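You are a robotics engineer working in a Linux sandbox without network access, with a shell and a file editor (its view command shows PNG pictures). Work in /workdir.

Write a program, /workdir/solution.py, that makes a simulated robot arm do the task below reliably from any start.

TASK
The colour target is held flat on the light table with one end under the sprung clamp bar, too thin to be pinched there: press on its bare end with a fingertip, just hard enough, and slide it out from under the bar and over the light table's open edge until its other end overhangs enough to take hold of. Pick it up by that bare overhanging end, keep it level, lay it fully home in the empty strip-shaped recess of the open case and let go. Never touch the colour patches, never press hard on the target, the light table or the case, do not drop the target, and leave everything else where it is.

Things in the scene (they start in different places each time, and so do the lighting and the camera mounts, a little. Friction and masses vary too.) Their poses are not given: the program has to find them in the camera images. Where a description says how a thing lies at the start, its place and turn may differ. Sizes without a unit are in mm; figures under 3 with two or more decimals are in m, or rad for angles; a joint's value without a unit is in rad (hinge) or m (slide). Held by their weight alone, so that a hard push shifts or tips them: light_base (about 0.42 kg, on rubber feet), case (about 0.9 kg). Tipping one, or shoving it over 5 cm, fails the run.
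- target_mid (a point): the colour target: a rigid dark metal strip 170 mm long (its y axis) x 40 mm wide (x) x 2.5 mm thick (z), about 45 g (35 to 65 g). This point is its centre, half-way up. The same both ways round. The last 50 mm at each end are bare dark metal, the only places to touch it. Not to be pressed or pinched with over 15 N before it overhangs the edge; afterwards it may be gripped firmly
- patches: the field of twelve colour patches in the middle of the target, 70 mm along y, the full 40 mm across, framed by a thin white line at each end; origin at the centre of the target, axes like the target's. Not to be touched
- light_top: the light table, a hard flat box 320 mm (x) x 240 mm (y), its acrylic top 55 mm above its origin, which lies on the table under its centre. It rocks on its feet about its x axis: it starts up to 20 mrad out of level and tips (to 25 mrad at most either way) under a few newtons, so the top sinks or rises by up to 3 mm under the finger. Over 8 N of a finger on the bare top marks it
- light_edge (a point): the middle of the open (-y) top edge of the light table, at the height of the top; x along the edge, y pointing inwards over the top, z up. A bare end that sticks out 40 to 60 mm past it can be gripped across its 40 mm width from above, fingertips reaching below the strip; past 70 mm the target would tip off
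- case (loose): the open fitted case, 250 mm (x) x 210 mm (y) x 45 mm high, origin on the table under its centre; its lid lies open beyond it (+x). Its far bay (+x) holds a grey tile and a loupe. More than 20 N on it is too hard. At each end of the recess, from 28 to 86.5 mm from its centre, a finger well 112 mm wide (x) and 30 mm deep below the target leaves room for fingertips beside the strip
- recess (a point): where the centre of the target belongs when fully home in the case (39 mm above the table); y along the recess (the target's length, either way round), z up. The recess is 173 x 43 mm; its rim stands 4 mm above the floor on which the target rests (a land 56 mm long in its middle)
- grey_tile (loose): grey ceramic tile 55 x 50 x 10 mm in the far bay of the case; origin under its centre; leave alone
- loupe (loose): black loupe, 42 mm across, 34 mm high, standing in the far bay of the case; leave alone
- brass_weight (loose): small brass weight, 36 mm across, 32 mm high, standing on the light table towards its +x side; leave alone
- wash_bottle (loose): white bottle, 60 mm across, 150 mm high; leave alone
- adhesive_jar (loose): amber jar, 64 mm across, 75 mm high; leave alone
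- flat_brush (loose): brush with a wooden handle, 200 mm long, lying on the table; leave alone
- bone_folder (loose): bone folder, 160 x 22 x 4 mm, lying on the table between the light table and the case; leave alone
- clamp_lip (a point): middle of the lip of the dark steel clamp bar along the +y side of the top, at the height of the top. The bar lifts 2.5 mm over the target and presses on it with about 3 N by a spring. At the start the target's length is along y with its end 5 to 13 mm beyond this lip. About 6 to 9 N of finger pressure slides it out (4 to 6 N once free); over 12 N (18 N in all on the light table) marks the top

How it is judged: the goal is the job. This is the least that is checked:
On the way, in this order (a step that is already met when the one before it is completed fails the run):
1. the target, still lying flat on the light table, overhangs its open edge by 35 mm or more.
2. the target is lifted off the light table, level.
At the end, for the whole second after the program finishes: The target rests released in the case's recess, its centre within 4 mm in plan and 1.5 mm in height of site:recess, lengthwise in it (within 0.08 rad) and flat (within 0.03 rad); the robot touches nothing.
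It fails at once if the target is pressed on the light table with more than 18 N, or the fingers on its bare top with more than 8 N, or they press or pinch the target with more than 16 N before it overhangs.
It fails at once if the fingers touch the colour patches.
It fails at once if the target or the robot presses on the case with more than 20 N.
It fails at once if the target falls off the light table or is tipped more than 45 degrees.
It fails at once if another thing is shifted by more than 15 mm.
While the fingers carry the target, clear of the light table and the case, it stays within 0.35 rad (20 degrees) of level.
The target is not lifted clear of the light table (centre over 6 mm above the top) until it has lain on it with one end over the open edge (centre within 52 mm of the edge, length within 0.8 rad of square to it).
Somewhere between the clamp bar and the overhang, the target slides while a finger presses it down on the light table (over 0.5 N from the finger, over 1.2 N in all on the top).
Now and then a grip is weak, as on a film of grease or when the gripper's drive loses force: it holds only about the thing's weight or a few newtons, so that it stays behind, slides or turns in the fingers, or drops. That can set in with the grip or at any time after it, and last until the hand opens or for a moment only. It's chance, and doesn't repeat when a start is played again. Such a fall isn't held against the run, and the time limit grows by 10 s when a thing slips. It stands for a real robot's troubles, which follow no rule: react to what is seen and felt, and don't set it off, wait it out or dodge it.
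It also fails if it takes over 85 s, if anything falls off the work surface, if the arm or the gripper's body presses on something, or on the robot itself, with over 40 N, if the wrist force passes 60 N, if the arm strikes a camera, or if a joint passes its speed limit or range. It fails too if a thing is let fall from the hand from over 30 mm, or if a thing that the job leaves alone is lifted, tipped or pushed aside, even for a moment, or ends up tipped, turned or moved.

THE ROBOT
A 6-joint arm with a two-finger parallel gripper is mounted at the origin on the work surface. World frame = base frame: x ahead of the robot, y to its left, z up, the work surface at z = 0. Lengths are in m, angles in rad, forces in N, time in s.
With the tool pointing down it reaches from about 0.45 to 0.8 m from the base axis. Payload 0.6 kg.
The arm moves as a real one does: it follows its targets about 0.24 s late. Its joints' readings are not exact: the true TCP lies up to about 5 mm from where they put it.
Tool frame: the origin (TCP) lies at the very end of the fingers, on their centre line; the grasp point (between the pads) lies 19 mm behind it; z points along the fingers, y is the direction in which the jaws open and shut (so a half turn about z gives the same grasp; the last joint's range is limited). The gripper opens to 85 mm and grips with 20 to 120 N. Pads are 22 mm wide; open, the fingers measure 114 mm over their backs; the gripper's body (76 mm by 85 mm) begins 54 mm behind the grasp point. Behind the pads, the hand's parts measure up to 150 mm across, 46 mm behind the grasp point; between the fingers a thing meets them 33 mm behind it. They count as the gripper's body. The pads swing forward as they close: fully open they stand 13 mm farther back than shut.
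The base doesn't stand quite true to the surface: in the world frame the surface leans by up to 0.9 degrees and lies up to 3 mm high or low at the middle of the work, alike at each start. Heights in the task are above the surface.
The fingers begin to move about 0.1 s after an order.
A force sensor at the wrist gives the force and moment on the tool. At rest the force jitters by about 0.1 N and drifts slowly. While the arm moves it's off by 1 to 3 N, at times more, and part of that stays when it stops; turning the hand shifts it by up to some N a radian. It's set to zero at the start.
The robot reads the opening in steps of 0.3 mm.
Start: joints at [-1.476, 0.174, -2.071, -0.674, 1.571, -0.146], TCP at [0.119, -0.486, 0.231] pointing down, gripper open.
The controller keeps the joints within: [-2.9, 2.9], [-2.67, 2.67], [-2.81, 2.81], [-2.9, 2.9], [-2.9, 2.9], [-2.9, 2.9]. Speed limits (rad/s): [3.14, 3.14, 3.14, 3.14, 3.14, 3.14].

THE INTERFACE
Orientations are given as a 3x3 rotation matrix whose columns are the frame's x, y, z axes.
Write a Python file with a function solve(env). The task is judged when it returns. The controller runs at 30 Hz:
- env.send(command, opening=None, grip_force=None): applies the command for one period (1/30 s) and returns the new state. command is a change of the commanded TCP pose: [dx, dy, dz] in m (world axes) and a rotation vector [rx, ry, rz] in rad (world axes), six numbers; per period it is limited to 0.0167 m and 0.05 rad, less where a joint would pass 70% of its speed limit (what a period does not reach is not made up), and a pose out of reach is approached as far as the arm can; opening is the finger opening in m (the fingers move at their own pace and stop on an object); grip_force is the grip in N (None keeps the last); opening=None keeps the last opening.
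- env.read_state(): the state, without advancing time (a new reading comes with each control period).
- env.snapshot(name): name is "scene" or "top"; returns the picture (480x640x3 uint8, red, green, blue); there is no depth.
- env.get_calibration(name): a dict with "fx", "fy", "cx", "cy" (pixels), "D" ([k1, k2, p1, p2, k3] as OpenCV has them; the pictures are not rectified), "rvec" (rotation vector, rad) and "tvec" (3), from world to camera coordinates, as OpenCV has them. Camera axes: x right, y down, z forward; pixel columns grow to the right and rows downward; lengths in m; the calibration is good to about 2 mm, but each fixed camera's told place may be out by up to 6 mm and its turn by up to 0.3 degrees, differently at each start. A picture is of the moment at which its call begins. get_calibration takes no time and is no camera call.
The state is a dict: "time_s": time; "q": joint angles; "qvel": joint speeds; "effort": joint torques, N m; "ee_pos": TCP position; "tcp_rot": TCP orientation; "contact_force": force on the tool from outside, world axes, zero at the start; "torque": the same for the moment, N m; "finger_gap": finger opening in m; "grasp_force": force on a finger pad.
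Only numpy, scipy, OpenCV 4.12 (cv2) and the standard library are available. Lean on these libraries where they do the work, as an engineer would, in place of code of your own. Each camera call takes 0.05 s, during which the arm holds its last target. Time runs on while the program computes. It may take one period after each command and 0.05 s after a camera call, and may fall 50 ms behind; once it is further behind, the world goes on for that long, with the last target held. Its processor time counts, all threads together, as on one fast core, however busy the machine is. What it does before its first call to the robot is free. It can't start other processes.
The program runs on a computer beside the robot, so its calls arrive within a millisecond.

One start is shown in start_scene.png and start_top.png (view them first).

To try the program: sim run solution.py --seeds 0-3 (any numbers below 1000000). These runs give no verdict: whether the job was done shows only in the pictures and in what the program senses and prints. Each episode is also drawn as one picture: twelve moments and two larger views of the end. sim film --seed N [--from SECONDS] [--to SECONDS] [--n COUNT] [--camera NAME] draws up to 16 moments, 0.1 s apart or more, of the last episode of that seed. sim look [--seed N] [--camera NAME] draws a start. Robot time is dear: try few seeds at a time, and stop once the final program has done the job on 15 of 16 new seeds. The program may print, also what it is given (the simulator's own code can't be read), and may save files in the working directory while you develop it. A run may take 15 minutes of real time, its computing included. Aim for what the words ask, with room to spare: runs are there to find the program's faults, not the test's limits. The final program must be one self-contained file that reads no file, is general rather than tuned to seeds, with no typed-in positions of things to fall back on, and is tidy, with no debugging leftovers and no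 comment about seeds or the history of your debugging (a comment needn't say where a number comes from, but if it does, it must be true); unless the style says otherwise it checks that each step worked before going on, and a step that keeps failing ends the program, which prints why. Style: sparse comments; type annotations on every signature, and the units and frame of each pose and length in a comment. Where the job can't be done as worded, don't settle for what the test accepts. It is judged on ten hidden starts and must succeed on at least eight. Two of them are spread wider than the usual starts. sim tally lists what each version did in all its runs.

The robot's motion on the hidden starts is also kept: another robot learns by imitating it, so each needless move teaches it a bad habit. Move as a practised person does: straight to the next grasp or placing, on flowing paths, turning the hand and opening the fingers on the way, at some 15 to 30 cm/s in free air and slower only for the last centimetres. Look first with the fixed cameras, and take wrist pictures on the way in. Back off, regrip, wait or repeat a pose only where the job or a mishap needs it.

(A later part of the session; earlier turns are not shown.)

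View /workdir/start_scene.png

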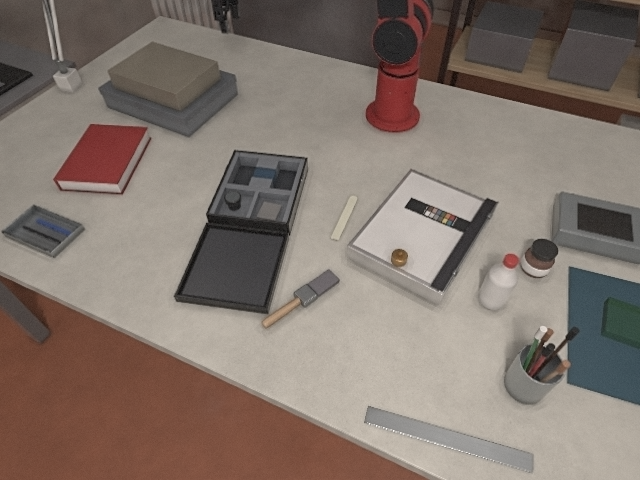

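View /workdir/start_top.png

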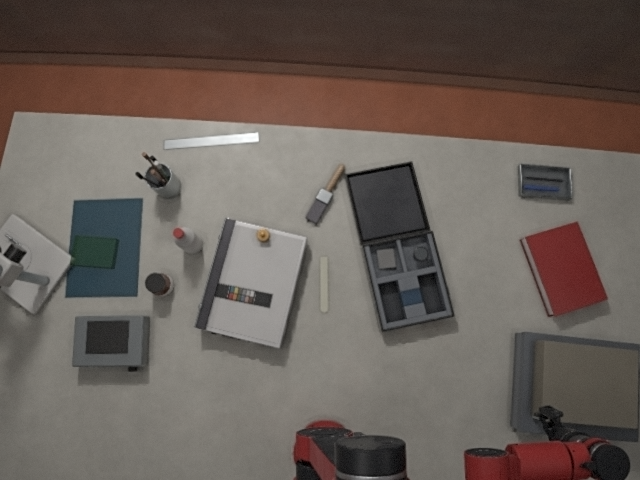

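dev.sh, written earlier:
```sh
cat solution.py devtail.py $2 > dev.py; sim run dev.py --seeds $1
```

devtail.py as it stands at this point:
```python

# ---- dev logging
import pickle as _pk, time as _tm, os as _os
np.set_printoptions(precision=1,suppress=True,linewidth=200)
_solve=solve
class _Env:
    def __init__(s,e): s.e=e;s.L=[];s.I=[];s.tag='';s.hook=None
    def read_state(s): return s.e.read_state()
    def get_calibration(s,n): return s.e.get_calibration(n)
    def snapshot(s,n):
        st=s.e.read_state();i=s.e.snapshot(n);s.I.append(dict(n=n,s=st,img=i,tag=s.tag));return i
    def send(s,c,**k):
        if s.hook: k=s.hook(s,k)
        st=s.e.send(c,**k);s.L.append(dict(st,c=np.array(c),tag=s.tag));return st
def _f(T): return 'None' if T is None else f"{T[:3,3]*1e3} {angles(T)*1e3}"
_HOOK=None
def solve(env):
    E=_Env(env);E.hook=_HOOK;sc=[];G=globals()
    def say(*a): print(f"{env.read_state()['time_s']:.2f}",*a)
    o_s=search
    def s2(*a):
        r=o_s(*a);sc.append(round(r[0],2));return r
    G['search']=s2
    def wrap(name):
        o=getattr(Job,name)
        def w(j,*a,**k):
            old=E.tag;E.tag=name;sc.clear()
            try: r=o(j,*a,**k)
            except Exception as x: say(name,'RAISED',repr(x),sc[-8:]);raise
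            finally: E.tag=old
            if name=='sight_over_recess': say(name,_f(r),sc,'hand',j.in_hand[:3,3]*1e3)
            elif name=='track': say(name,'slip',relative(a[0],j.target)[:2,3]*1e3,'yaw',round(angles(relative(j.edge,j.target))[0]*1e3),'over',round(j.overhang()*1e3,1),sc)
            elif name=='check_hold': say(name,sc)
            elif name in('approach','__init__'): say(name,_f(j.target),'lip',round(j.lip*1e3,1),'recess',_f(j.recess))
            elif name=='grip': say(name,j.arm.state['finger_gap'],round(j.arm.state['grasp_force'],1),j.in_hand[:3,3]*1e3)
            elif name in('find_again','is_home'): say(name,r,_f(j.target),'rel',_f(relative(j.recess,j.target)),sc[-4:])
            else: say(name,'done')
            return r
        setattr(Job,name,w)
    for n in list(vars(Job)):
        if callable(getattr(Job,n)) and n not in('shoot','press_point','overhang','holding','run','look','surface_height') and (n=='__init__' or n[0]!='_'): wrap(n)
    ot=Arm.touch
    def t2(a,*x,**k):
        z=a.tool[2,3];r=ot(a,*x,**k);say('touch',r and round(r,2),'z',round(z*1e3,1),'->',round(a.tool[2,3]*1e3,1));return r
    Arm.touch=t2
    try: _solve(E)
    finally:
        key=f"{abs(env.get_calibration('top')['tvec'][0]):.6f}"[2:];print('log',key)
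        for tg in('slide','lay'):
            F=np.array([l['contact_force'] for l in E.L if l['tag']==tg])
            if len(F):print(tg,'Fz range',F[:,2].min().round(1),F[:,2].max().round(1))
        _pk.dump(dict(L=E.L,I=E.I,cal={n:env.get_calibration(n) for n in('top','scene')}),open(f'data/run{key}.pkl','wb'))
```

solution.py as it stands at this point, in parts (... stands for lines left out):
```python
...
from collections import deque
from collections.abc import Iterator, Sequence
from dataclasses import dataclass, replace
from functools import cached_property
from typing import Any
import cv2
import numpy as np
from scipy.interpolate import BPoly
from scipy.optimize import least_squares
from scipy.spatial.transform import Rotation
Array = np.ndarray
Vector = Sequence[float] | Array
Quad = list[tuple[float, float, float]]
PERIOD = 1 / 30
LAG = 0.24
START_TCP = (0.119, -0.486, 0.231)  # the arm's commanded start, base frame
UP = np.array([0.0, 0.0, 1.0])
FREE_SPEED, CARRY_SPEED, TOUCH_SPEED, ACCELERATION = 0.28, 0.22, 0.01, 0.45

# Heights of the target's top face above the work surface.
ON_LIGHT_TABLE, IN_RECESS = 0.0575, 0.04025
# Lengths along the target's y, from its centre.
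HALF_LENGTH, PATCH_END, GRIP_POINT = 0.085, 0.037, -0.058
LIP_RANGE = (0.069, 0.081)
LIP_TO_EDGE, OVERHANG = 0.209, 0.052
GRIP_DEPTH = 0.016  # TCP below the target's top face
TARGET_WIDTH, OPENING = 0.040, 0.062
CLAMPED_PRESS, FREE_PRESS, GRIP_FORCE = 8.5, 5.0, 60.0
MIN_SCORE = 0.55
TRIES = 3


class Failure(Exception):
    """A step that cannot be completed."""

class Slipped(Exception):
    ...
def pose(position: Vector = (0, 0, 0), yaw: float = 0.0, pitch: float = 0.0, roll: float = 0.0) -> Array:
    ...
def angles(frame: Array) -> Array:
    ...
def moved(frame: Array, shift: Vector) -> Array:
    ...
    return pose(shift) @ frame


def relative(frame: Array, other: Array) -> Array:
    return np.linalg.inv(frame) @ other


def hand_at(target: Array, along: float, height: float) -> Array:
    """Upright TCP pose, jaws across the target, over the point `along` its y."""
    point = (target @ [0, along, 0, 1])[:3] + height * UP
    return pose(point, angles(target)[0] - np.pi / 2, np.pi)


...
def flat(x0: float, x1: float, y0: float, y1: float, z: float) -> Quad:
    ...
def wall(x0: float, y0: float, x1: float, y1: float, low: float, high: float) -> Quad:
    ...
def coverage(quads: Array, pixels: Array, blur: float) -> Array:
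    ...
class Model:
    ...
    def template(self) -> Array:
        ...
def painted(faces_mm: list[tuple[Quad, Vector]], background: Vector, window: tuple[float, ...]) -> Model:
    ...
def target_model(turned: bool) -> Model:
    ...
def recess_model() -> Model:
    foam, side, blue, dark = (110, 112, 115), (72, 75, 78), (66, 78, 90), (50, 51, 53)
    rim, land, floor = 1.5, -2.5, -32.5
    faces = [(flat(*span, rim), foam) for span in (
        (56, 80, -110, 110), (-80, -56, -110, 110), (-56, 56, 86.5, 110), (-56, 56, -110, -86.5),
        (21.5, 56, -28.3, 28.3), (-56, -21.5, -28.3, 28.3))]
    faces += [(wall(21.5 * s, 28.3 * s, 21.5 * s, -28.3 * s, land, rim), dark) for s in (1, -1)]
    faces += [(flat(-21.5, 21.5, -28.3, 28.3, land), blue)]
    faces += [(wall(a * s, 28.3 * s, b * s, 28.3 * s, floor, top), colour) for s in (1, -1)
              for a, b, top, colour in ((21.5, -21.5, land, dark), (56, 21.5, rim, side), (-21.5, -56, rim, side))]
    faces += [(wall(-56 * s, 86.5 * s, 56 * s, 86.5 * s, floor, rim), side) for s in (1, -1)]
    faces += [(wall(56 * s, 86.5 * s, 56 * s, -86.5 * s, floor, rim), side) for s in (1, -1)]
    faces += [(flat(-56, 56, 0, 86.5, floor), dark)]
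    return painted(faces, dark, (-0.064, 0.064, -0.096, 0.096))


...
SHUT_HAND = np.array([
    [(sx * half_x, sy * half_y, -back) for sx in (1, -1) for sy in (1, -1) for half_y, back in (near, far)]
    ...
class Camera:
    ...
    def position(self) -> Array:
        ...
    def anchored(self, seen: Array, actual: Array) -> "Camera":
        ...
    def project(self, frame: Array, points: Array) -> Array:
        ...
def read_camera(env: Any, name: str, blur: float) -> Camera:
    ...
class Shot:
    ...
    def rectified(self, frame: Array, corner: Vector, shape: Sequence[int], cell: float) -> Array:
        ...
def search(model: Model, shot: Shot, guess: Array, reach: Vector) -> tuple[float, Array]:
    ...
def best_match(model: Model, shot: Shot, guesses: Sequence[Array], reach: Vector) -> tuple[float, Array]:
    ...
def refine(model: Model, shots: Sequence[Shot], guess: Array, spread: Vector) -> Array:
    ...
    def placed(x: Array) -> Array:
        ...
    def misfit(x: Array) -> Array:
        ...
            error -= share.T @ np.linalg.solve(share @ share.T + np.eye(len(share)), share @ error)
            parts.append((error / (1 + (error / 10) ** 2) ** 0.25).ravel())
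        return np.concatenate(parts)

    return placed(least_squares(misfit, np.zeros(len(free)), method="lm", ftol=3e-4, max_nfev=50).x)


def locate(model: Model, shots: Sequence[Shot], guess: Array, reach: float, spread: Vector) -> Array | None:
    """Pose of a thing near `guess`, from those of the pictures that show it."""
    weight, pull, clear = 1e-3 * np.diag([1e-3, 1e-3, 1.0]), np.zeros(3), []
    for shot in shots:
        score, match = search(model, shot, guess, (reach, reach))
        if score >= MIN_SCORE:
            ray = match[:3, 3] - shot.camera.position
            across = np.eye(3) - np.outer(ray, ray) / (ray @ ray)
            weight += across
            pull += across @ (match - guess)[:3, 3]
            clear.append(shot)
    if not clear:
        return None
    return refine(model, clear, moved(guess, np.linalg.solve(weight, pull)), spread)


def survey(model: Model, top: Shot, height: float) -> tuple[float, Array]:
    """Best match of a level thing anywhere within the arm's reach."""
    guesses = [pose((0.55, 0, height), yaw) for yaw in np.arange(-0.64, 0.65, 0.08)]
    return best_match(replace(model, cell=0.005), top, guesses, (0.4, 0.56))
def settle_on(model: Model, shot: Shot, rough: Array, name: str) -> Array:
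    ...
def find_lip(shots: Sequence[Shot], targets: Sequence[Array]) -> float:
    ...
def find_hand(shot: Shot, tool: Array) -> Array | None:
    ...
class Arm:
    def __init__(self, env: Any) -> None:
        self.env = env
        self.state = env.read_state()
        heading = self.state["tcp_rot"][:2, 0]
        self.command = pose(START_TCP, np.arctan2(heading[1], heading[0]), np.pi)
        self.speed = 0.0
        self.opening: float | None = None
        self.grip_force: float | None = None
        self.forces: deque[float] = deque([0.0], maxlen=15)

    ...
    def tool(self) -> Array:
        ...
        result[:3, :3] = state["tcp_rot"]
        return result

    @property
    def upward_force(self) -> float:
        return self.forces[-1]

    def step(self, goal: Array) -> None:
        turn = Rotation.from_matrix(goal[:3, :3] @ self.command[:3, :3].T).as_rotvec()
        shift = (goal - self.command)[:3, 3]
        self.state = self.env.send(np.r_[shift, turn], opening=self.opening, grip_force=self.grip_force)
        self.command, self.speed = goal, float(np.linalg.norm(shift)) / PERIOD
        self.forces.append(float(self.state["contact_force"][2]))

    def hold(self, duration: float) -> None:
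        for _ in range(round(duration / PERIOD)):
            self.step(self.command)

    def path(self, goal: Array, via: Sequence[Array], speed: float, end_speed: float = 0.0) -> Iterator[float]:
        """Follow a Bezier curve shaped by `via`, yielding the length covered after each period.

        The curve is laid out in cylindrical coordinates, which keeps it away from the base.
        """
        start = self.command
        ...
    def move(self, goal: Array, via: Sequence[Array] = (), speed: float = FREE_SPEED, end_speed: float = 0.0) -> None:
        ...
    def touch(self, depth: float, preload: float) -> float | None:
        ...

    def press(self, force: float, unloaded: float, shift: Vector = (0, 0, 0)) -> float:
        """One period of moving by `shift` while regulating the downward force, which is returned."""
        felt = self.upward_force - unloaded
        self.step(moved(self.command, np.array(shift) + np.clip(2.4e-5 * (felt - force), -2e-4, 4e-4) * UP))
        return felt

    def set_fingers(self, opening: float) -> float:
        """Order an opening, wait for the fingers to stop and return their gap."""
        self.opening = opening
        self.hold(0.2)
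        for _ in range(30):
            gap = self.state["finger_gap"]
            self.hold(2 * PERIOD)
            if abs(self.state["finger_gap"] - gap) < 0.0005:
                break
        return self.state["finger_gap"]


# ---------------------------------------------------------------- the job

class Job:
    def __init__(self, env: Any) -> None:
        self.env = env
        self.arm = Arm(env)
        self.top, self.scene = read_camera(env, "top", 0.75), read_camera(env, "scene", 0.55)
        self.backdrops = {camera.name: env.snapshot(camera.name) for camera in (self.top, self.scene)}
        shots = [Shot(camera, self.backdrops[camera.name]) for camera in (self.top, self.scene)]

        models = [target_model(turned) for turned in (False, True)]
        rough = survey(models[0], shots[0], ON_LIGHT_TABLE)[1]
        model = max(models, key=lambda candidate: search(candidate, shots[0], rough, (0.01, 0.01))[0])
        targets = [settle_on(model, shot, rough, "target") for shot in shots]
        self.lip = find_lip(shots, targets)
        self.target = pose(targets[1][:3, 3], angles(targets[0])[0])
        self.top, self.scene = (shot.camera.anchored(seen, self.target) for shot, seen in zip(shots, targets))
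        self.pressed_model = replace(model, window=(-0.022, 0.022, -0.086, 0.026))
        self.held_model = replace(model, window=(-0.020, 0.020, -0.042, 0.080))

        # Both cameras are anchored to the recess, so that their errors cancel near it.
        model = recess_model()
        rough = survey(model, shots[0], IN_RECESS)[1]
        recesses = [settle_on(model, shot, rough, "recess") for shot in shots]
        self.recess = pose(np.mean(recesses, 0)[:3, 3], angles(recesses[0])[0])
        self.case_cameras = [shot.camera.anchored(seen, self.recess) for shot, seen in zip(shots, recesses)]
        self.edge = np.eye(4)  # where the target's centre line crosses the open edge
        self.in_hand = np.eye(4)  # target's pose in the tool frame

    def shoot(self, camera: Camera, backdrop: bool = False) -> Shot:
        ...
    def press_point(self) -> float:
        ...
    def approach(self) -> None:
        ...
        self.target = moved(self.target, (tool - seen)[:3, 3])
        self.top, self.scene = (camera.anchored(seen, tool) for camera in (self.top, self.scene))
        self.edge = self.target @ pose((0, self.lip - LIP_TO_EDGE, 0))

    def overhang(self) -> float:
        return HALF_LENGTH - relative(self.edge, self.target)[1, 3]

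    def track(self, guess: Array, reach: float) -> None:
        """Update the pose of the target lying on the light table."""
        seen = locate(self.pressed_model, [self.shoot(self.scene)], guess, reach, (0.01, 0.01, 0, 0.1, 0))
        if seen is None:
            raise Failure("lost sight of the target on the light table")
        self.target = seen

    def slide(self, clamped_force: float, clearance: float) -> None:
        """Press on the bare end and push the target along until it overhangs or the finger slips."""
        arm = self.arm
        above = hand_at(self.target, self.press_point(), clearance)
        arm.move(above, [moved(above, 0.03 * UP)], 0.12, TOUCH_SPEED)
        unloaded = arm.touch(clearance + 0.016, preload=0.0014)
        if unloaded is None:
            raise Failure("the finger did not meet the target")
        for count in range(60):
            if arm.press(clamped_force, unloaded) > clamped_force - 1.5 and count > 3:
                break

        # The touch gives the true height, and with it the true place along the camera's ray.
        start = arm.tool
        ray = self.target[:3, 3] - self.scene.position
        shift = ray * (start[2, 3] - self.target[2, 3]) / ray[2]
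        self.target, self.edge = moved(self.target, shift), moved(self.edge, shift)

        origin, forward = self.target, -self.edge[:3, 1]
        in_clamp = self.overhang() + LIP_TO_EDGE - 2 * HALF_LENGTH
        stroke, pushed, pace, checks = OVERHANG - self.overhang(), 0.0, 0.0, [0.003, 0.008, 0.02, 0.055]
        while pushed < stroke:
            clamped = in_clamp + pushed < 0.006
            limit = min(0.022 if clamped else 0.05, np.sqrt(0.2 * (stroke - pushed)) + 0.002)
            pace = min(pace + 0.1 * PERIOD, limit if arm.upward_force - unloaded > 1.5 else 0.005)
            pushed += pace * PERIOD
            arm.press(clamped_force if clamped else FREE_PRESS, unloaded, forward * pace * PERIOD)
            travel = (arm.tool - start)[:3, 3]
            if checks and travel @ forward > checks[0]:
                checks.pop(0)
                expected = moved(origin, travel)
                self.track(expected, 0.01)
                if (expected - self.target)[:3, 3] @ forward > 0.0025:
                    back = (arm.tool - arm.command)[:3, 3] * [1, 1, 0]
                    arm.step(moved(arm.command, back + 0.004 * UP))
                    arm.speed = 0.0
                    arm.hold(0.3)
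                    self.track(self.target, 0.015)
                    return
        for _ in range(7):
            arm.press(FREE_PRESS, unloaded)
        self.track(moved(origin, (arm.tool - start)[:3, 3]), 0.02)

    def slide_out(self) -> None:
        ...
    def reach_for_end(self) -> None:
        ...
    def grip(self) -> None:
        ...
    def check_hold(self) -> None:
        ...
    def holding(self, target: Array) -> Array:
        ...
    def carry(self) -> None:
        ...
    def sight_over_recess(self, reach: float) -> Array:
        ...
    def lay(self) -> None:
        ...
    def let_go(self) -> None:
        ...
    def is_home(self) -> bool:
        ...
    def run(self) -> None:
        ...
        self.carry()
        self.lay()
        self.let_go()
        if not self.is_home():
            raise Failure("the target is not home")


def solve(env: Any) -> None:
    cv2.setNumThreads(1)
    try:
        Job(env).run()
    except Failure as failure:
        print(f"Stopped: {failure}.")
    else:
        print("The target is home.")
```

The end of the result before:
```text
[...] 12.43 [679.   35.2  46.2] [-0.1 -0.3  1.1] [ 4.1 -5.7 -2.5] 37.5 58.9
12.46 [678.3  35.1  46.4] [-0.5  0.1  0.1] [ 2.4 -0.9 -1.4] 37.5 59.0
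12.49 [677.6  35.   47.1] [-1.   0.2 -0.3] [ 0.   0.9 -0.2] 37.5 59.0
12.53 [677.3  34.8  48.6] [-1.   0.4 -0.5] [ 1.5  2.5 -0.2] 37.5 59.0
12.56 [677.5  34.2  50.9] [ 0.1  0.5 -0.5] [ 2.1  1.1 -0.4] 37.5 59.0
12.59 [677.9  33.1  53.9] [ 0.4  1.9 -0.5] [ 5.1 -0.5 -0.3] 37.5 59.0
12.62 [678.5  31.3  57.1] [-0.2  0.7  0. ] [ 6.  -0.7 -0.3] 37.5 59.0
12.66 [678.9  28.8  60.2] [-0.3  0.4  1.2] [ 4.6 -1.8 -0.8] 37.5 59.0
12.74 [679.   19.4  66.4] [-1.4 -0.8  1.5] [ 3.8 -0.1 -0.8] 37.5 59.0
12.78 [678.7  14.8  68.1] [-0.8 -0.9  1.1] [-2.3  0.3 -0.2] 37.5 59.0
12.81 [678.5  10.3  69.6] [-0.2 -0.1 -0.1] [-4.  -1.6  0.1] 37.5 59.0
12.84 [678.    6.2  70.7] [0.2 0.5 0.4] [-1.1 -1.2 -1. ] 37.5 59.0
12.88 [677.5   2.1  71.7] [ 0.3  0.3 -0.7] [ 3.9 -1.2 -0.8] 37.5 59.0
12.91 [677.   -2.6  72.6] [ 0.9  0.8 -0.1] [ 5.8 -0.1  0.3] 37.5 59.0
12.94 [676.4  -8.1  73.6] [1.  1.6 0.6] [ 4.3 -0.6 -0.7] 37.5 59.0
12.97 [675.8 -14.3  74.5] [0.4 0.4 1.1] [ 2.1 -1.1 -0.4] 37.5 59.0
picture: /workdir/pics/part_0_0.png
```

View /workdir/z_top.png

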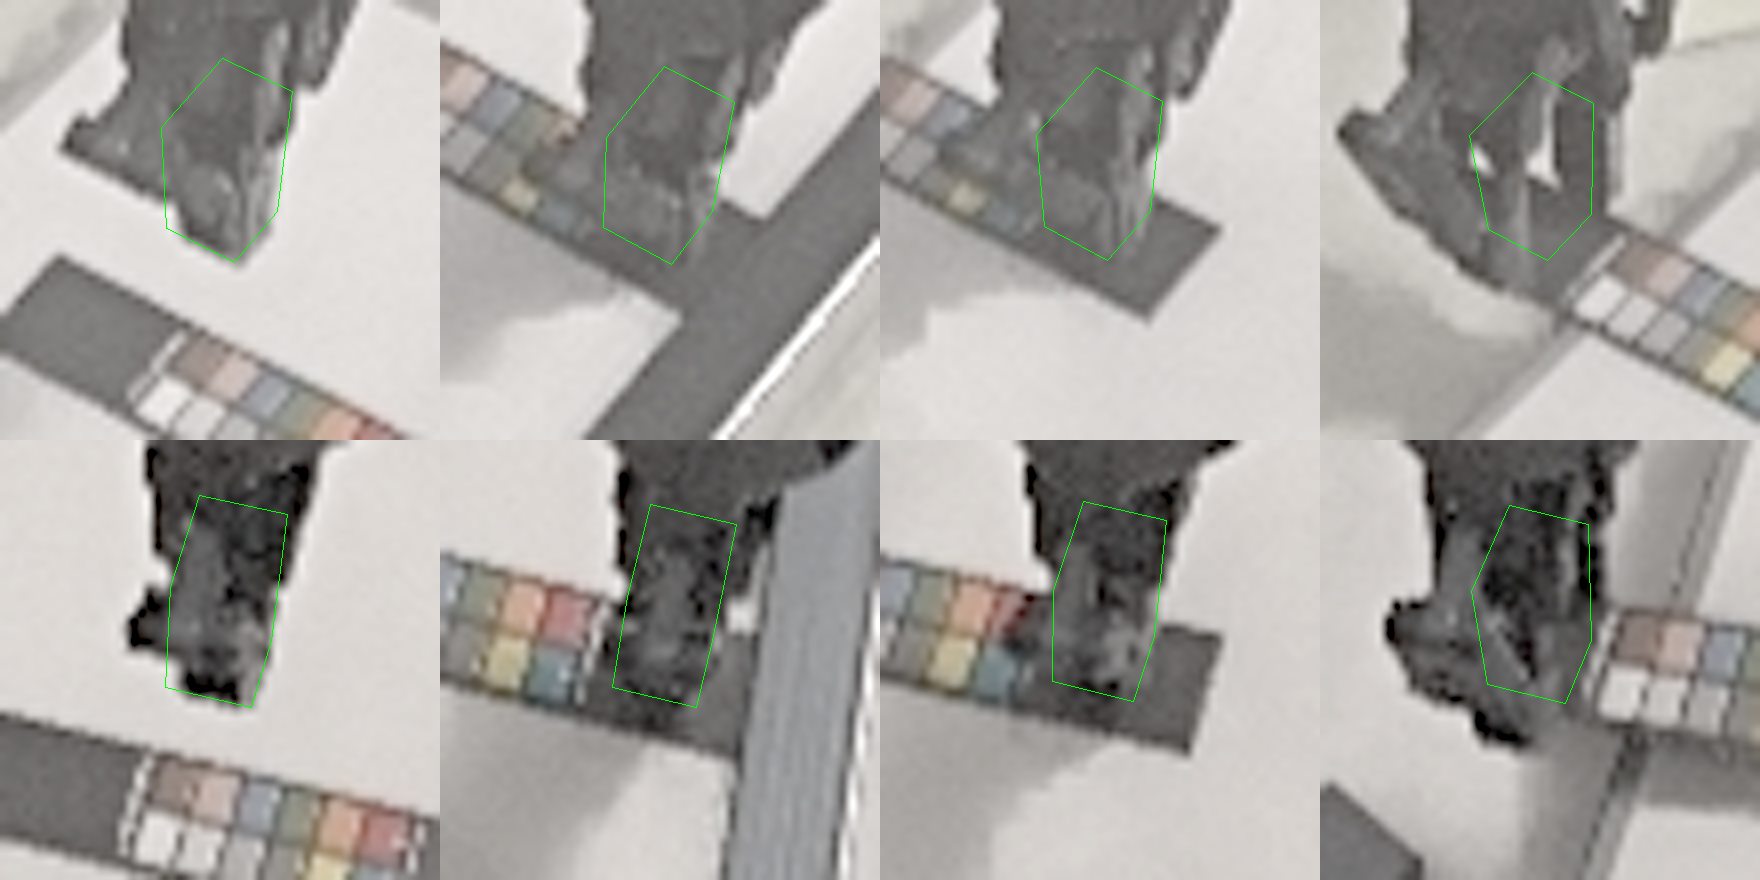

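```bash
cd /workdir; python3 - <<'E'
s=open('solution.py').read()
def rep(a,b):
    global s
    assert s.count(a)==1,(a,s.count(a));s=s.replace(a,b)
rep('''ON_LIGHT_TABLE, IN_RECESS = 0.0575, 0.04025
''','''ON_LIGHT_TABLE, IN_RECESS, CARRY_HEIGHT = 0.0575, 0.04025, 0.082
CASE_HEIGHT = 0.045
''')
rep("GRIP_DEPTH = 0.016","GRIP_DEPTH = 0.018")
rep("TARGET_WIDTH, OPENING = 0.040, 0.062","HELD_GAP, OPENING = (0.033, 0.044), 0.062\nPAD_ADVANCE = 0.0035  # how far the fingertips swing forward on closing from OPENING onto the target")
rep('''def hand_at(''','''def turned_about(target: Array, along: float, yaw: float = 0.0, pitch: float = 0.0) -> Array:
    """The target's pose after turning about the point `along` its y."""
    return target @ pose((0, along, 0), yaw, pitch) @ pose((0, -along, 0))


def hand_at(''')
rep('''def locate(model: Model, shots: Sequence[Shot], guess: Array, reach: float, spread: Vector) -> Array | None:
    """Pose of a thing near `guess`, from those of the pictures that show it."""
    weight, pull, clear = 1e-3 * np.diag([1e-3, 1e-3, 1.0]), np.zeros(3), []
    for shot in shots:
        score, match = search(model, shot, guess, (reach, reach))
        if score >= MIN_SCORE:
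            ray = match[:3, 3] - shot.camera.position
            across = np.eye(3) - np.outer(ray, ray) / (ray @ ray)
            weight += across
            pull += across @ (match - guess)[:3, 3]
            clear.append(shot)
    if not clear:
        return None
    return refine(model, clear, moved(guess, np.linalg.solve(weight, pull)), spread)
''','''def locate(model: Model, shots: Sequence[Shot], guesses: Sequence[Array], reach: float, spread: Vector) -> Array | None:
    """Pose of a thing near one of the guesses, from those of the pictures that show it."""
    matches = [[search(model, shot, guess, (reach, reach)) for shot in shots] for guess in guesses]
    best = int(np.argmax([sum(max(score, MIN_SCORE) for score, _ in row) for row in matches]))
    # Where the rays cross; a single ray is cut at the guess's height.
    weight, pull, clear = np.diag([1e-6, 1e-6, 1e-3]), np.zeros(3), []
    for shot, (score, match) in zip(shots, matches[best]):
        if score > MIN_SCORE:
            ray = match[:3, 3] - shot.camera.position
            across = np.eye(3) - np.outer(ray, ray) / (ray @ ray)
            weight += across
            pull += across @ (match - guesses[best])[:3, 3]
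            clear.append(shot)
    if not clear:
        return None
    return refine(model, clear, moved(guesses[best], np.linalg.solve(weight, pull)), spread)
''')
rep('''        self.forces: deque''','''        self.expects_grip = False
        self.forces: deque''')
rep('''    def step(self, goal''','''    @property
    def has_target(self) -> bool:
        return HELD_GAP[0] < self.state["finger_gap"] < HELD_GAP[1]

    @property
    def grips_firmly(self) -> bool:
        return self.has_target and self.state["grasp_force"] > GRIP_FORCE / 3

    def step(self, goal''')
rep('''["contact_force"][2]))
''','''["contact_force"][2]))
        if self.expects_grip and not self.grips_firmly:
            raise Slipped

    def halt(self) -> None:
        """Stop short by taking back the command's lead over the hand."""
        lead = (self.command - self.tool)[:3, 3]
        steps = int(np.linalg.norm(lead) / 0.012) + 1
        for _ in range(steps):
            self.step(moved(self.command, -lead / steps))
        self.hold(0.3)
''')
rep('''    def set_fingers(self, opening: float) -> float:
        """Order an opening, wait for the fingers to stop and return their gap."""''','''    def set_fingers(self, opening: float) -> None:
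        """Order an opening and wait for the fingers to stop."""''')
rep('''                break
        return self.state["finger_gap"]
''','''                break
''')
rep('''        self.pressed_model = replace(model, window=(-0.022, 0.022, -0.086, 0.026))
        self.held_model = replace(model, window=(-0.020, 0.020, -0.042, 0.080))
''','''        self.pressed_model = replace(model, window=(-0.026, 0.026, -0.092, 0.014))
        self.held_model = replace(model, window=(-0.020, 0.020, -0.042, 0.080),
                                  colours=np.r_[model.colours[:-1], [FOAM]])
''')
rep('''    foam, side, blue, dark = (110, 112, 115), (72''','''    side, blue, dark = (72''')
rep("rim), foam)","rim), FOAM)")
rep("MIN_SCORE = 0.55","FOAM = (110, 112, 115)  # RGB\nMIN_SCORE = 0.55")
a=s.index("    def track(self");b=s.index("def solve(")
s=s[:a]+'''    def track(self, guess: Array, cameras: Sequence[Camera]) -> None:
        """Update the pose of the target under the finger, whose height fixes its depth in the scene picture."""
        finger = self.arm.tool[:3, 3]
        shots = [self.shoot(camera) for camera in cameras]
        seen = locate(self.pressed_model, shots, [guess], 0.014, (0.01, 0.01, 0.01, 0.02, 0.04))
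        if seen is None:
            raise Failure("lost sight of the target on the light table")
        ray, normal = seen[:3, 3] - self.scene.position, seen[:3, 2]
        self.target = moved(seen, ray * ((finger - seen[:3, 3]) @ normal) / (ray @ normal))
        if len(cameras) > 1:
            self.top = self.top.anchored(seen, self.target)

    def slide(self, clamped_force: float, clearance: float) -> None:
        """Press on the bare end and push the target along until it overhangs or the finger slips."""
        arm = self.arm
        above = hand_at(self.target, self.press_point(), clearance)
        arm.move(above, [moved(above, 0.03 * UP)], 0.12, TOUCH_SPEED)
        unloaded = arm.touch(clearance + 0.016, preload=0.0014)
        if unloaded is None:
            raise Failure("the finger did not meet the target")

        def force_after(pushed: float) -> float:
            in_clamp = 2 * HALF_LENGTH - LIP_TO_EDGE - self.overhang_at_start - pushed
            return clamped_force if in_clamp > -0.008 else FREE_PRESS

        self.overhang_at_start = self.overhang()
        for count in range(60):
            if arm.press(force_after(0), unloaded) > force_after(0) - 1.5 and count > 3:
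                break
        start, origin, forward = arm.tool, self.target, -self.edge[:3, 1]
        stroke, pushed, pace, checks = OVERHANG - self.overhang(), 0.0, 0.0, [0.003, 0.008, 0.02, 0.055]
        while pushed < stroke:
            force = force_after(pushed)
            limit = min(0.022 if force > FREE_PRESS else 0.05, np.sqrt(0.2 * (stroke - pushed)) + 0.002)
            pace = min(pace + 0.1 * PERIOD, limit if arm.upward_force - unloaded > 1.5 else 0.005)
            pushed += pace * PERIOD
            arm.press(force, unloaded, forward * pace * PERIOD)
            travel = (arm.tool - start)[:3, 3]
            if checks and travel @ forward > checks[0]:
                checks.pop(0)
                expected = moved(origin, travel)
                self.track(expected, [self.scene])
                if (expected - self.target)[:3, 3] @ forward > 0.003:
                    arm.halt()
                    self.track(self.target, [self.scene])
                    return
        for _ in range(7):
            arm.press(FREE_PRESS, unloaded)
        self.track(moved(origin, (arm.tool - start)[:3, 3]), [self.scene, self.top])

    def slide_out(self) -> None:
        for attempt in range(TRIES):
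            self.slide(CLAMPED_PRESS + attempt, 0.006 if attempt else 0.014)
            if self.overhang() > MIN_OVERHANG:
                return
            self.arm.move(moved(self.arm.command, 0.008 * UP))
        raise Failure("the target does not follow the finger to the edge")

    def reach_for_end(self) -> None:
        """Hop over the patches and come down astride the overhanging end."""
        arm = self.arm
        # The light table rocks back to about level once the finger is off it.
        centre = self.target[:3, 3]
        self.target = pose((*centre[:2], arm.tool[2, 3]), angles(self.target)[0])
        goal = hand_at(self.target, GRIP_POINT, -GRIP_DEPTH)
        via = [moved(arm.command, 0.045 * UP), moved(goal, 0.07 * UP), moved(goal, 0.045 * UP)]
        for covered in arm.path(goal, via, 0.17):
            if covered > 0.015:
                arm.opening = OPENING
        arm.hold(0.15)

    def grip(self) -> None:
        arm = self.arm
        arm.grip_force = GRIP_FORCE
        self.gripped_at = arm.command
        self.in_hand = relative(arm.tool, self.target)
        arm.set_fingers(0.0)
        arm.expects_grip = True

    def check_hold(self) -> None:
        """Make sure by sight that the target has neither stayed behind nor drooped."""
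        expected = self.arm.tool @ self.in_hand
        shot = self.shoot(self.scene)
        kept, drooped = (best_match(self.held_model, shot, [turned_about(expected, GRIP_POINT, pitch=pitch)
                                                            for pitch in pitches], (0.008, 0.008))[0]
                         for pitches in ((0.1, 0.0, -0.1), (-0.22, -0.4)))
        if kept < max(MIN_SCORE, drooped):
            raise Slipped

    def holding(self, target: Array) -> Array:
        """TCP pose that puts the held target at the given pose."""
        return target @ np.linalg.inv(self.in_hand)

    def near_recess(self, target: Array) -> bool:
        return bool(np.hypot(*relative(self.recess, target)[:2, 3]) < 0.03)

    def carry(self) -> None:
        arm = self.arm
        held = arm.command @ self.in_hand
        goal = self.holding(moved(self.recess, HOVER * UP))
        if self.near_recess(held):
            arm.move(goal, [moved(arm.command, 0.02 * UP)], 0.08)
            return
        if not self.over_light_table(held):
            arm.move(self.holding(pose((*held[:2, 3], CARRY_HEIGHT), angles(held)[0])), speed=0.1)
            arm.hold(0.1)
            self.check_hold()
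        start = arm.command
        height = self.holding(moved(self.recess, (CARRY_HEIGHT - IN_RECESS) * UP))[2, 3]
        rise, fall = (moved(end, (height - end[2, 3]) * UP) for end in (start, goal))
        via = [moved(rise, 0.35 * (rise - start)[:3, 3])] * 2 + [moved(fall, 0.005 * UP)] * 2
        next_check = 0.045
        for covered in arm.path(goal, via, CARRY_SPEED):
            if covered > next_check:
                next_check += 0.1
                self.check_hold()

    def sight_over_recess(self, reach: float, pitches: Vector = (0.0,)) -> Array:
        """Measure the held target against the recess; returns its pose in the recess frame."""
        tool = self.arm.tool
        shots = [self.shoot(camera, backdrop=True) for camera in self.case_cameras]
        guesses = [turned_about(tool @ self.in_hand, GRIP_POINT, pitch=pitch) for pitch in pitches]
        seen = locate(self.held_model, shots, guesses, reach, (0.01, 0.01, 0.01, 0.04, 0.04))
        if seen is None:
            raise Slipped
        self.in_hand = relative(tool, seen)
        return relative(self.recess, seen)

    def lay(self) -> None:
        arm = self.arm
        arm.hold(0.25)
        self.sight_over_recess(0.022, (0.0, -0.12))
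        for _ in range(TRIES):
            arm.move(self.holding(moved(self.recess, 0.008 * UP)), speed=0.06)
            arm.hold(0.3)
            self.sight_over_recess(0.008)
            arm.move(self.holding(moved(self.recess, 0.006 * UP)), speed=0.02, end_speed=TOUCH_SPEED)
            arm.touch(0.012, preload=0.0004)
            arm.hold(0.15)
            if is_seated(self.sight_over_recess(0.008)):
                return
        raise Failure("the target does not go down into the recess")

    def let_go(self) -> None:
        self.arm.expects_grip = False
        self.arm.set_fingers(OPENING - 0.004)

    def withdraw(self) -> None:
        self.arm.move(moved(self.arm.command, 0.06 * UP), speed=0.15)

    def is_home(self) -> bool:
        shots = [self.shoot(camera, backdrop=True) for camera in self.case_cameras]
        seen = locate(self.held_model, shots, [self.recess], 0.012, (0.01, 0.01, 0.01, 0.04, 0.04))
        return seen is not None and is_seated(relative(self.recess, seen))

    # ------------------------------------------------------------ after a slip

    def over_light_table(self, target: Array) -> bool:
        _, inside, height = relative(self.edge, target)[:3, 3]
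        return inside + HALF_LENGTH > 0.015 and height > -0.012

    def can_carry_on(self) -> bool:
        """Whether the fingers hold the target firmly again, in mid-air; notes how it now hangs."""
        tool = self.arm.tool
        held = tool @ self.in_hand
        if not self.arm.grips_firmly or self.over_light_table(held) or self.near_recess(held):
            return False
        guesses = [turned_about(held, GRIP_POINT, pitch=-droop) for droop in np.arange(0, 0.75, 0.1)]
        shots = [self.shoot(camera) for camera in (self.scene, self.top)]
        seen = locate(self.held_model, shots, guesses, 0.02, (0.01, 0.01, 0.01, 0.04, 0.1))
        if seen is None:
            return False
        self.in_hand = relative(tool, seen)
        self.arm.expects_grip = True
        return True

    def put_down(self) -> None:
        """Set the loosely held target on the nearest support and open the hand."""
        arm = self.arm
        held = arm.command @ self.in_hand
        if arm.has_target:
            if self.near_recess(held):
                spot, doubt = self.holding(self.recess), 0.008
            elif self.over_light_table(held):
                spot, doubt = self.gripped_at, 0.0
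            else:
                x, y, _ = relative(self.recess, arm.command)[:3, 3]
                floor = CASE_HEIGHT if -0.13 < x < 0.24 and abs(y) < 0.13 else 0.0
                spot, doubt = moved(arm.command, (floor - arm.command[2, 3]) * UP), 0.012
            above = (arm.command - spot)[2, 3]
            if doubt:
                above = min(above, doubt)
            arm.move(moved(spot, above * UP), speed=0.08)
            arm.touch(above + doubt, preload=0.0)
        self.let_go()

    def find_again(self) -> None:
        """Look for the released target, first between the open fingers and then all around."""
        arm, spread = self.arm, (0.01, 0.01, 0.01, 0.1, 0.1)
        last = arm.tool @ self.in_hand
        if self.over_light_table(last):
            guesses = [self.target @ pose(yaw=turn) for turn in (0.0, -0.1, 0.1)]
            seen = locate(self.held_model, [self.shoot(self.scene)], guesses, 0.025, (0.01, 0.01, 0, 0.1, 0))
            if seen is not None:
                self.target = seen
                return
        aside = hand_at(pose((*last[:2, 3], 0.13), angles(last)[0]), GRIP_POINT - 0.05, 0.0)
        arm.move(aside, [moved(arm.command, (0.13 - arm.command[2, 3]) * UP)] * 2, 0.15)
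        arm.hold(0.2)
        shots = [self.shoot(camera) for camera in (self.scene, self.top)]
        guesses = [pose((*last[:2, 3], 0.03), turn, pitch) for turn in np.arange(-1.0, 1.05, 0.1) for pitch in (0, -0.3, 0.3)]
        rough = best_match(self.held_model, shots[1], guesses, (0.13, 0.2))[1]
        guesses = [pose(rough[:3, 3], angles(rough)[0], pitch) for pitch in np.arange(-0.6, 0.65, 0.1)]
        seen = locate(self.held_model, shots, guesses, 0.06, spread)
        if seen is None:
            raise Failure("the target is nowhere to be seen")
        self.target = seen

    def reach_again(self) -> None:
        """Get the fingers astride the end of the target, wherever it has come to lie."""
        arm = self.arm
        on_light_table = self.over_light_table(self.target) and self.overhang() < HALF_LENGTH
        goal = hand_at(self.target, GRIP_POINT, -GRIP_DEPTH)
        if on_light_table and self.overhang() < MIN_OVERHANG:
            arm.move(moved(arm.command, max(0.0, self.target[2, 3] + 0.04 - arm.command[2, 3]) * UP))
            arm.opening = 0.0
            self.slide_out()
            self.reach_for_end()
        elif on_light_table:
            arm.opening = OPENING
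            if np.hypot(*(goal - arm.command)[:2, 3]) > 0.009:
                arm.move(moved(arm.command, max(0.0, self.target[2, 3] + 0.015 - arm.command[2, 3]) * UP))
            arm.move(goal, [moved(goal, (arm.command - goal)[2, 3] * UP)] * 2, 0.1)
            arm.hold(0.2)
        else:
            arm.opening = OPENING
            above = hand_at(self.target, GRIP_POINT, 0.008)
            arm.move(above, [moved(above, (arm.command - above)[2, 3] * UP)] * 2, 0.15, TOUCH_SPEED)
            arm.touch(0.008 + GRIP_DEPTH, preload=-PAD_ADVANCE)
            arm.hold(0.3)

    def run(self) -> None:
        arm = self.arm
        self.approach()
        self.slide_out()
        self.reach_for_end()
        for _ in range(2 * TRIES):
            regripped = not arm.expects_grip
            try:
                if regripped:
                    self.grip()
                self.carry()
                self.lay()
                self.let_go()
            except Slipped:
                arm.expects_grip = False
                arm.halt()
                if regripped and self.can_carry_on():
                    continue
                self.put_down()
            if self.near_recess(arm.command @ self.in_hand):
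                self.withdraw()
                if self.is_home():
                    return
            self.find_again()
            self.reach_again()
        raise Failure("the target keeps slipping or missing the recess")


'''+s[b:]
rep('''class Job:
''','''def is_seated(offset: Array) -> bool:
    """Whether a target at this pose in the recess frame lies below the rim."""
    return bool(np.abs(offset[:2, 3]).max() < 0.0022 and offset[2, 3] < 0.0017)


class Job:
''')
rep("LIP_TO_EDGE, OVERHANG = 0.209, 0.052","LIP_TO_EDGE, OVERHANG, MIN_OVERHANG = 0.209, 0.053, 0.044\nHOVER = 0.03  # height over the recess at which the carry ends")
rep("        self.in_hand = np.eye(4)","        self.gripped_at = self.arm.command  # TCP pose of the last grip\n        self.in_hand = np.eye(4)")
rep('''        def force_after(pushed: float) -> float:
            in_clamp = 2 * HALF_LENGTH - LIP_TO_EDGE - self.overhang_at_start - pushed
            return clamped_force if in_clamp > -0.008 else FREE_PRESS

        self.overhang_at_start = self.overhang()
        for count in range(60):
            if arm.press(force_after(0), unloaded) > force_after(0) - 1.5 and count > 3:
                break
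''','''        until_free = 2 * HALF_LENGTH - LIP_TO_EDGE - self.overhang() + 0.008
        force = clamped_force if until_free > 0 else FREE_PRESS
        for count in range(60):
            if arm.press(force, unloaded) > force - 1.5 and count > 3:
                break
''')
rep('''meet the target")

        until''','''meet the target")
        until''')
rep("force = force_after(pushed)","force = clamped_force if pushed < until_free else FREE_PRESS")
open('solution.py','w').write(s)
t=open('devtail.py').read()
t=t.replace("'look','surface_height'","'near_recess','over_light_table'").replace("round(j.overhang()*1e3,1),sc)","round(j.overhang()*1e3,1),'pitch',round(angles(j.target)[1]*1e3),sc)").replace("in('find_again','is_home')","in('find_again',)")
t=t.replace("            else: say(name,'done')","            elif name in('is_home','can_carry_on'): say(name,r,_f(last[0]) if name!='is_home' else _f(last[0] if last[0] is None else relative(j.recess,last[0])),sc[-4:])\n            else: say(name,'done')")
t=t.replace("    def wrap(name)","    last=[None];o_l=locate\n    def l2(*a):\n        last[0]=o_l(*a);return last[0]\n    G['locate']=l2\n    def wrap(name)")
open('devtail.py','w').write(t)
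E
bash dev.sh 0,2,6,11 | grep -v drawn
```

```text
seed 0: ran (22.87 s, 0.33 s of it while the program computed)
  peaks (forces smoothed over 0.04 s; joint_speed as a share of its limit): {'wrist_N': 9.92, 'joint_speed': 0.21}
  printed:
    0.42 __init__ [602.3 120.   57.5] [-146.    0.    0.] lip 71.0 recess [ 423.9 -368.5   40.2] [22.8  0.   0. ]
    4.04 approach [615.7 127.8  57.5] [-146.    0.    0.] lip 71.0 recess [ 423.9 -368.5   40.2] [22.8  0.   0. ]
    6.08 touch -0.09 z 84.4 -> 61.3
    7.26 track slip [4.  2.9] yaw -12 over -52.4 pitch -45 [0.91]
    7.51 track slip [4.2 3. ] yaw -9 over -47.8 pitch -48 [0.9]
    7.89 track slip [ 0.1 -3.9] yaw -15 over -44.0 pitch -42 [0.91]
    7.89 slide done
    9.59 touch -0.09 z 75.4 -> 59.8
    10.74 track slip [-2.6  1.1] yaw -68 over -41.7 pitch -49 [0.86]
    11.03 track slip [-3.1  0.8] yaw -69 over -36.2 pitch -47 [0.85]
    11.44 track slip [-2.9  1. ] yaw -68 over -24.7 pitch -50 [0.84]
    12.19 track slip [-3.6  1.1] yaw -63 over 9.9 pitch -51 [0.8]
    13.26 track slip [-3.8  1.1] yaw -47 over 50.3 pitch -1 [0.79, 0.8]
    13.26 slide done
    13.26 slide_out done
    14.72 reach_for_end done
    15.12 grip 0.037504 59.1 [-57.2  -0.5 -13.1]
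    15.61 check_hold [0.9, 0.91, 0.81, 0.63, 0.26]
    16.12 check_hold [0.86, 0.86, 0.63, 0.36, 0.14]
    16.64 check_hold [0.83, 0.81, 0.53, 0.17, -0.04]
    17.12 check_hold [0.84, 0.86, 0.58, 0.16, -0.2]
    17.71 check_hold [0.88, 0.9, 0.78, 0.6, 0.32]
    17.91 carry done
    18.27 sight_over_recess [-11.2 -12.1  24.4] [37.5 14.3  0.5] [0.89, 0.9, 0.88, 0.75] hand [-43.6  11.4  -6.4]
    19.18 sight_over_recess [-0.3 -0.6  8.4] [ 7.5  1.4 -0.2] [0.9, 0.93] hand [-43.3  11.1  -5.8]
    20.21 touch -0.7 z 43.0 -> 34.9
    20.44 sight_over_recess [ 0.3 -0.1  1.1] [ 2.  26.4 -1.6] [0.91, 0.91] hand [-43.3  11.   -7.4]
    20.44 lay done
    20.77 let_go done
    21.48 withdraw done
    21.57 is_home True [-0.2  0.2  0.4] [13.3 -7.1  0. ] [0.91, 0.93]
    The target is home.
    log 053859
    slide Fz range -1.3 9.5
    lay Fz range -1.4 4.1
seed 2: ran (23.29 s, 0.14 s of it while the program computed)
  peaks (forces smoothed over 0.04 s; joint_speed as a share of its limit): {'wrist_N': 10.91, 'joint_speed': 0.23}
  printed:
    0.24 __init__ [446.2 135.2  57.5] [-147.1    0.     0. ] lip 75.5 recess [ 445.6 -366.1   40.2] [107.   0.   0.]
    3.56 approach [451.9 134.9  57.5] [-147.1    0.     0. ] lip 75.5 recess [ 445.6 -366.1   40.2] [107.   0.   0.]
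    5.26 touch -0.25 z 86.1 -> 63.4
    6.41 track slip [6.1 3.5] yaw -3 over -48.9 pitch -44 [0.91]
    6.79 track slip [-0.1 -3.7] yaw -8 over -45.2 pitch -38 [0.92]
    6.79 slide done
    8.43 touch 0.05 z 76.8 -> 61.7
    9.41 track slip [-0.7  0.5] yaw -26 over -42.7 pitch -44 [0.92]
    9.72 track slip [-1.6  0.4] yaw -31 over -37.2 pitch -34 [0.94]
    10.18 track slip [-1.1  0.6] yaw -30 over -25.5 pitch -34 [0.91]
    10.96 track slip [-1.9  1.1] yaw -25 over 10.3 pitch -29 [0.9]
    12.03 track slip [-0.8  1.1] yaw -11 over 50.7 pitch 9 [0.85, 0.94]
    12.03 slide done
    12.03 slide_out done
    13.49 reach_for_end done
    13.89 grip 0.037504 58.2 [-57.5   0.3 -11.6]
    14.38 check_hold [0.88, 0.82, 0.56, 0.25, -0.09]
    14.89 check_hold [0.89, 0.77, 0.55, 0.35, 0.12]
    15.41 check_hold [0.86, 0.63, 0.34, 0.04, -0.2]
    15.89 check_hold [0.85, 0.76, 0.43, 0.07, -0.27]
    16.52 carry done
    16.89 sight_over_recess [-5.4 -6.  24.8] [66.   5.8  1.2] [0.89, 0.89, 0.89, 0.75] hand [-48.7   5.8  -5.9]
    17.73 sight_over_recess [-0.4  0.1  8.9] [ 7.6  6.7 -0.2] [0.93, 0.91] hand [-49.1   5.8  -5.7]
    18.73 touch -0.05 z 43.2 -> 35.1
    18.96 sight_over_recess [0.  0.4 1.8] [ 4.5 29.3 -1.1] [0.92, 0.91] hand [-49.5   5.8  -7.7]
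    19.62 sight_over_recess [-0.4  0.7  6.1] [ -0.  -14.4   0.6] [0.93, 0.91] hand [-49.6   5.9  -6.4]
    20.62 touch -0.54 z 42.6 -> 35.4
    20.86 sight_over_recess [ 0.2 -0.3  1.4] [ 1.  17.1 -1.6] [0.92, 0.92] hand [-49.6   5.9  -7.9]
    20.86 lay done
    21.19 let_go done
    21.89 withdraw done
    21.99 is_home True [-0.2 -0.1  0.8] [ 7.6 -3.5  0. ] [0.9, 0.89]
    The target is home.
    log 092175
    slide Fz range -1.2 10.8
    lay Fz range -1.9 4.4
seed 6: ran (60.83 s, 0.53 s of it while the program computed)
  peaks (forces smoothed over 0.04 s; joint_speed as a share of its limit): {'wrist_N': 19.82, 'joint_speed': 0.24}
  printed:
    0.31 __init__ [533.2 114.5  57.5] [76.4  0.   0. ] lip 72.8 recess [ 496.5 -391.6   40.2] [222.8   0.    0. ]
    3.76 approach [534.  119.8  57.5] [76.4  0.   0. ] lip 72.8 recess [ 496.5 -391.6   40.2] [222.8   0.    0. ]
    5.79 touch 0.34 z 84.4 -> 60.7
    6.74 track slip [5.2 1.5] yaw 20 over -49.6 pitch -33 [0.94]
    7.03 track slip [5.  1.4] yaw 17 over -44.4 pitch -25 [0.95]
    7.58 track slip [5.8 1.5] yaw 27 over -32.7 pitch -31 [0.93]
    8.39 track slip [5.9 1.5] yaw 12 over 3.1 pitch -13 [0.87]
    9.59 track slip [7.5 1.6] yaw 14 over 49.4 pitch -6 [0.88, 0.92]
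    9.59 slide done
    9.59 slide_out done
    11.06 reach_for_end done
    11.46 grip 0.037797000000000004 58.2 [-56.9  -0.7 -13.5]
    11.94 check_hold [0.45, 0.65, 0.61, 0.4, -0.0]
    12.46 check_hold RAISED Slipped() [0.07, 0.47, 0.39, 0.09, -0.06]
    12.46 carry RAISED Slipped() [0.07, 0.47, 0.39, 0.09, -0.06]
    12.89 can_carry_on False [543.8  16.9  56.3] [90.4 -6.3 -0. ] []
    16.89 touch -0.32 z 73.1 -> 49.6
    17.29 let_go done
    17.29 put_down done
    17.34 find_again None [558.   20.6  63.3] [94.3  0.   0. ] rel [151.1 388.4  23. ] [-128.5    0.     0. ] [0.64, 0.31, 0.36]
    17.84 reach_again done
    18.24 grip 0.037797000000000004 58.6 [-57.6  -1.5 -16.8]
    18.73 check_hold [0.56, 0.55, 0.39, 0.15, -0.11]
    19.24 check_hold RAISED Slipped() [0.08, 0.22, 0.04, 0.01, 0.04]
    19.24 carry RAISED Slipped() [0.08, 0.22, 0.04, 0.01, 0.04]
    19.68 can_carry_on False [558.   20.6  63.3] [94.3  0.   0. ] []
    23.48 touch None z 69.6 -> 47.6
    23.81 let_go done
    23.81 put_down done
    23.86 find_again None [561.1  21.8  63.3] [222.   0.   0.] rel [154.4 388.9  23. ] [-0.8  0.   0. ] [0.31, 0.07, 0.67]
    25.19 reach_again done
    25.59 grip 0.037797000000000004 58.7 [-57.5  -0.1 -15.6]
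    26.07 check_hold [0.41, 0.61, 0.43, 0.2, -0.09]
    26.59 check_hold RAISED Slipped() [0.0, 0.27, 0.08, 0.06, 0.06]
    26.59 carry RAISED Slipped() [0.0, 0.27, 0.08, 0.06, 0.06]
    27.02 can_carry_on False [561.1  21.8  63.3] [222.   0.   0.] []
    30.96 touch None z 70.8 -> 47.6
    31.29 let_go done
    31.29 put_down done
    31.34 find_again None [564.8  24.   63.3] [332.9   0.    0. ] rel [158.5 390.3  23. ] [110.1   0.    0. ] [0.31, 0.12, 0.64]
    32.67 reach_again done
    33.08 grip 0.037797000000000004 57.7 [-59.    1.8 -13.1]
    33.56 check_hold RAISED Slipped() [0.24, 0.22, 0.1, -0.09, -0.32]
    33.56 carry RAISED Slipped() [0.24, 0.22, 0.1, -0.09, -0.32]
    33.96 can_carry_on False [564.8  24.   63.3] [332.9   0.    0. ] []
    34.92 touch -0.3 z 58.3 -> 54.2
    35.26 let_go done
    35.26 put_down done
    36.78 find_again None [567.7  24.8  42.1] [ 447.2 -208.    18.7] rel [161.5 390.4   1.8] [ 224.4 -208.    18.7] [0.48, 0.27, 0.5, 0.25]
    39.22 touch 0.19 z 78.7 -> 51.1
    39.52 reach_again done
    39.92 grip 0.037211 58.1 [-55.9  -0.6  10.1]
    40.53 check_hold RAISED Slipped() [0.09, -0.06, -0.16, -0.22, -0.28]
    40.53 carry RAISED Slipped() [0.09, -0.06, -0.16, -0.22, -0.28]
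    40.87 can_carry_on False [567.7  24.8  42.1] [ 447.2 -208.    18.7] []
    43.10 touch None z 74.8 -> 56.7
    43.43 let_go done
    43.43 put_down done
    44.88 find_again None [568.1  27.2  61. ] [590.1  62.5   0. ] rel [162.4 392.7  20.7] [367.3  62.5  -0. ] [0.5, 0.57, 0.52, 0.46]
    48.55 touch 0.16 z 88.9 -> 62.3
    49.27 track slip [ 0.  -0.7] yaw 534 over 47.6 pitch 52 [0.91]
    49.63 track slip [ 0.  -0.8] yaw 532 over 52.1 pitch 58 [0.9, 0.82]
    49.63 slide done
    49.63 slide_out done
    51.10 reach_for_end done
    51.10 reach_again done
    51.50 grip 0.037797000000000004 61.4 [-57.    0.5 -11.1]
    51.63 carry RAISED Slipped() []
    51.97 can_carry_on False [570.4  19.4  60.2] [608.   58.3  -1.1] []
    52.67 touch 5.53 z 54.9 -> 54.8
    53.00 let_go done
    53.00 put_down done
    53.05 find_again None [576.8  30.4  62.1] [652.3   0.    0. ] rel [171.6 393.9  21.8] [429.5   0.    0. ] [0.63, 0.24, 0.54]
    56.75 touch 0.64 z 87.8 -> 62.2
    57.47 track slip [-0.2 -0.6] yaw 564 over 45.4 pitch 40 [0.9]
    57.97 track slip [-0.  -0.7] yaw 556 over 52.0 pitch 50 [0.91, 0.79]
    57.97 slide done
    57.97 slide_out done
    59.43 reach_for_end done
    59.43 reach_again done
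    Stopped: the target keeps slipping or missing the recess.
    log 027384
    slide Fz range -1.8 11.1
seed 11: stopped at 15.72 s: the force at the wrist passed 60 N (15.72 s, 0.26 s of it while the program computed)
  peaks (forces smoothed over 0.04 s; joint_speed as a share of its limit): {'wrist_N': 61.12, 'joint_speed': 0.29}
  printed:
    0.36 __init__ [483.4 282.3  57.5] [-169.8    0.     0. ] lip 77.7 recess [ 381.3 -191.1   40.2] [14.3  0.   0. ]
    4.38 approach [491.8 292.7  57.5] [-169.8    0.     0. ] lip 77.7 recess [ 381.3 -191.1   40.2] [14.3  0.   0. ]
    6.51 touch 0.46 z 84.8 -> 60.5
    7.33 track slip [3.5 2.2] yaw -15 over -44.8 pitch -5 [0.8]
    7.58 track slip [3.4 2.1] yaw -11 over -39.8 pitch -8 [0.8]
    8.06 track slip [4.1 2.5] yaw -16 over -28.0 pitch -5 [0.79]
    8.81 track slip [3.9 2.5] yaw -18 over 6.5 pitch 4 [0.74]
    9.91 track slip [6.3 3.9] yaw 11 over 46.9 pitch -9 [0.59, 0.85]
    9.91 slide done
    9.91 slide_out done
    11.38 reach_for_end done
    11.78 grip 0.037797000000000004 58.2 [-57.6   0.3 -12.2]
    12.26 check_hold [0.79, 0.66, 0.42, 0.19, -0.04]
    12.78 check_hold [0.77, 0.62, 0.4, 0.23, 0.03]
    13.29 check_hold RAISED Slipped() [0.4, 0.46, 0.31, 0.15, 0.27]
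    13.29 carry RAISED Slipped() [0.4, 0.46, 0.31, 0.15, 0.27]
    13.82 can_carry_on True [483.3   3.3  52. ] [ -62.7 -638.5   -4.5] [0.44, 0.75, 0.44, 0.75]
    14.64 check_hold RAISED Slipped() [0.02, 0.04, 0.02, -0.01, -0.06]
    14.64 carry RAISED Slipped() [0.02, 0.04, 0.02, -0.01, -0.06]
4 run
```

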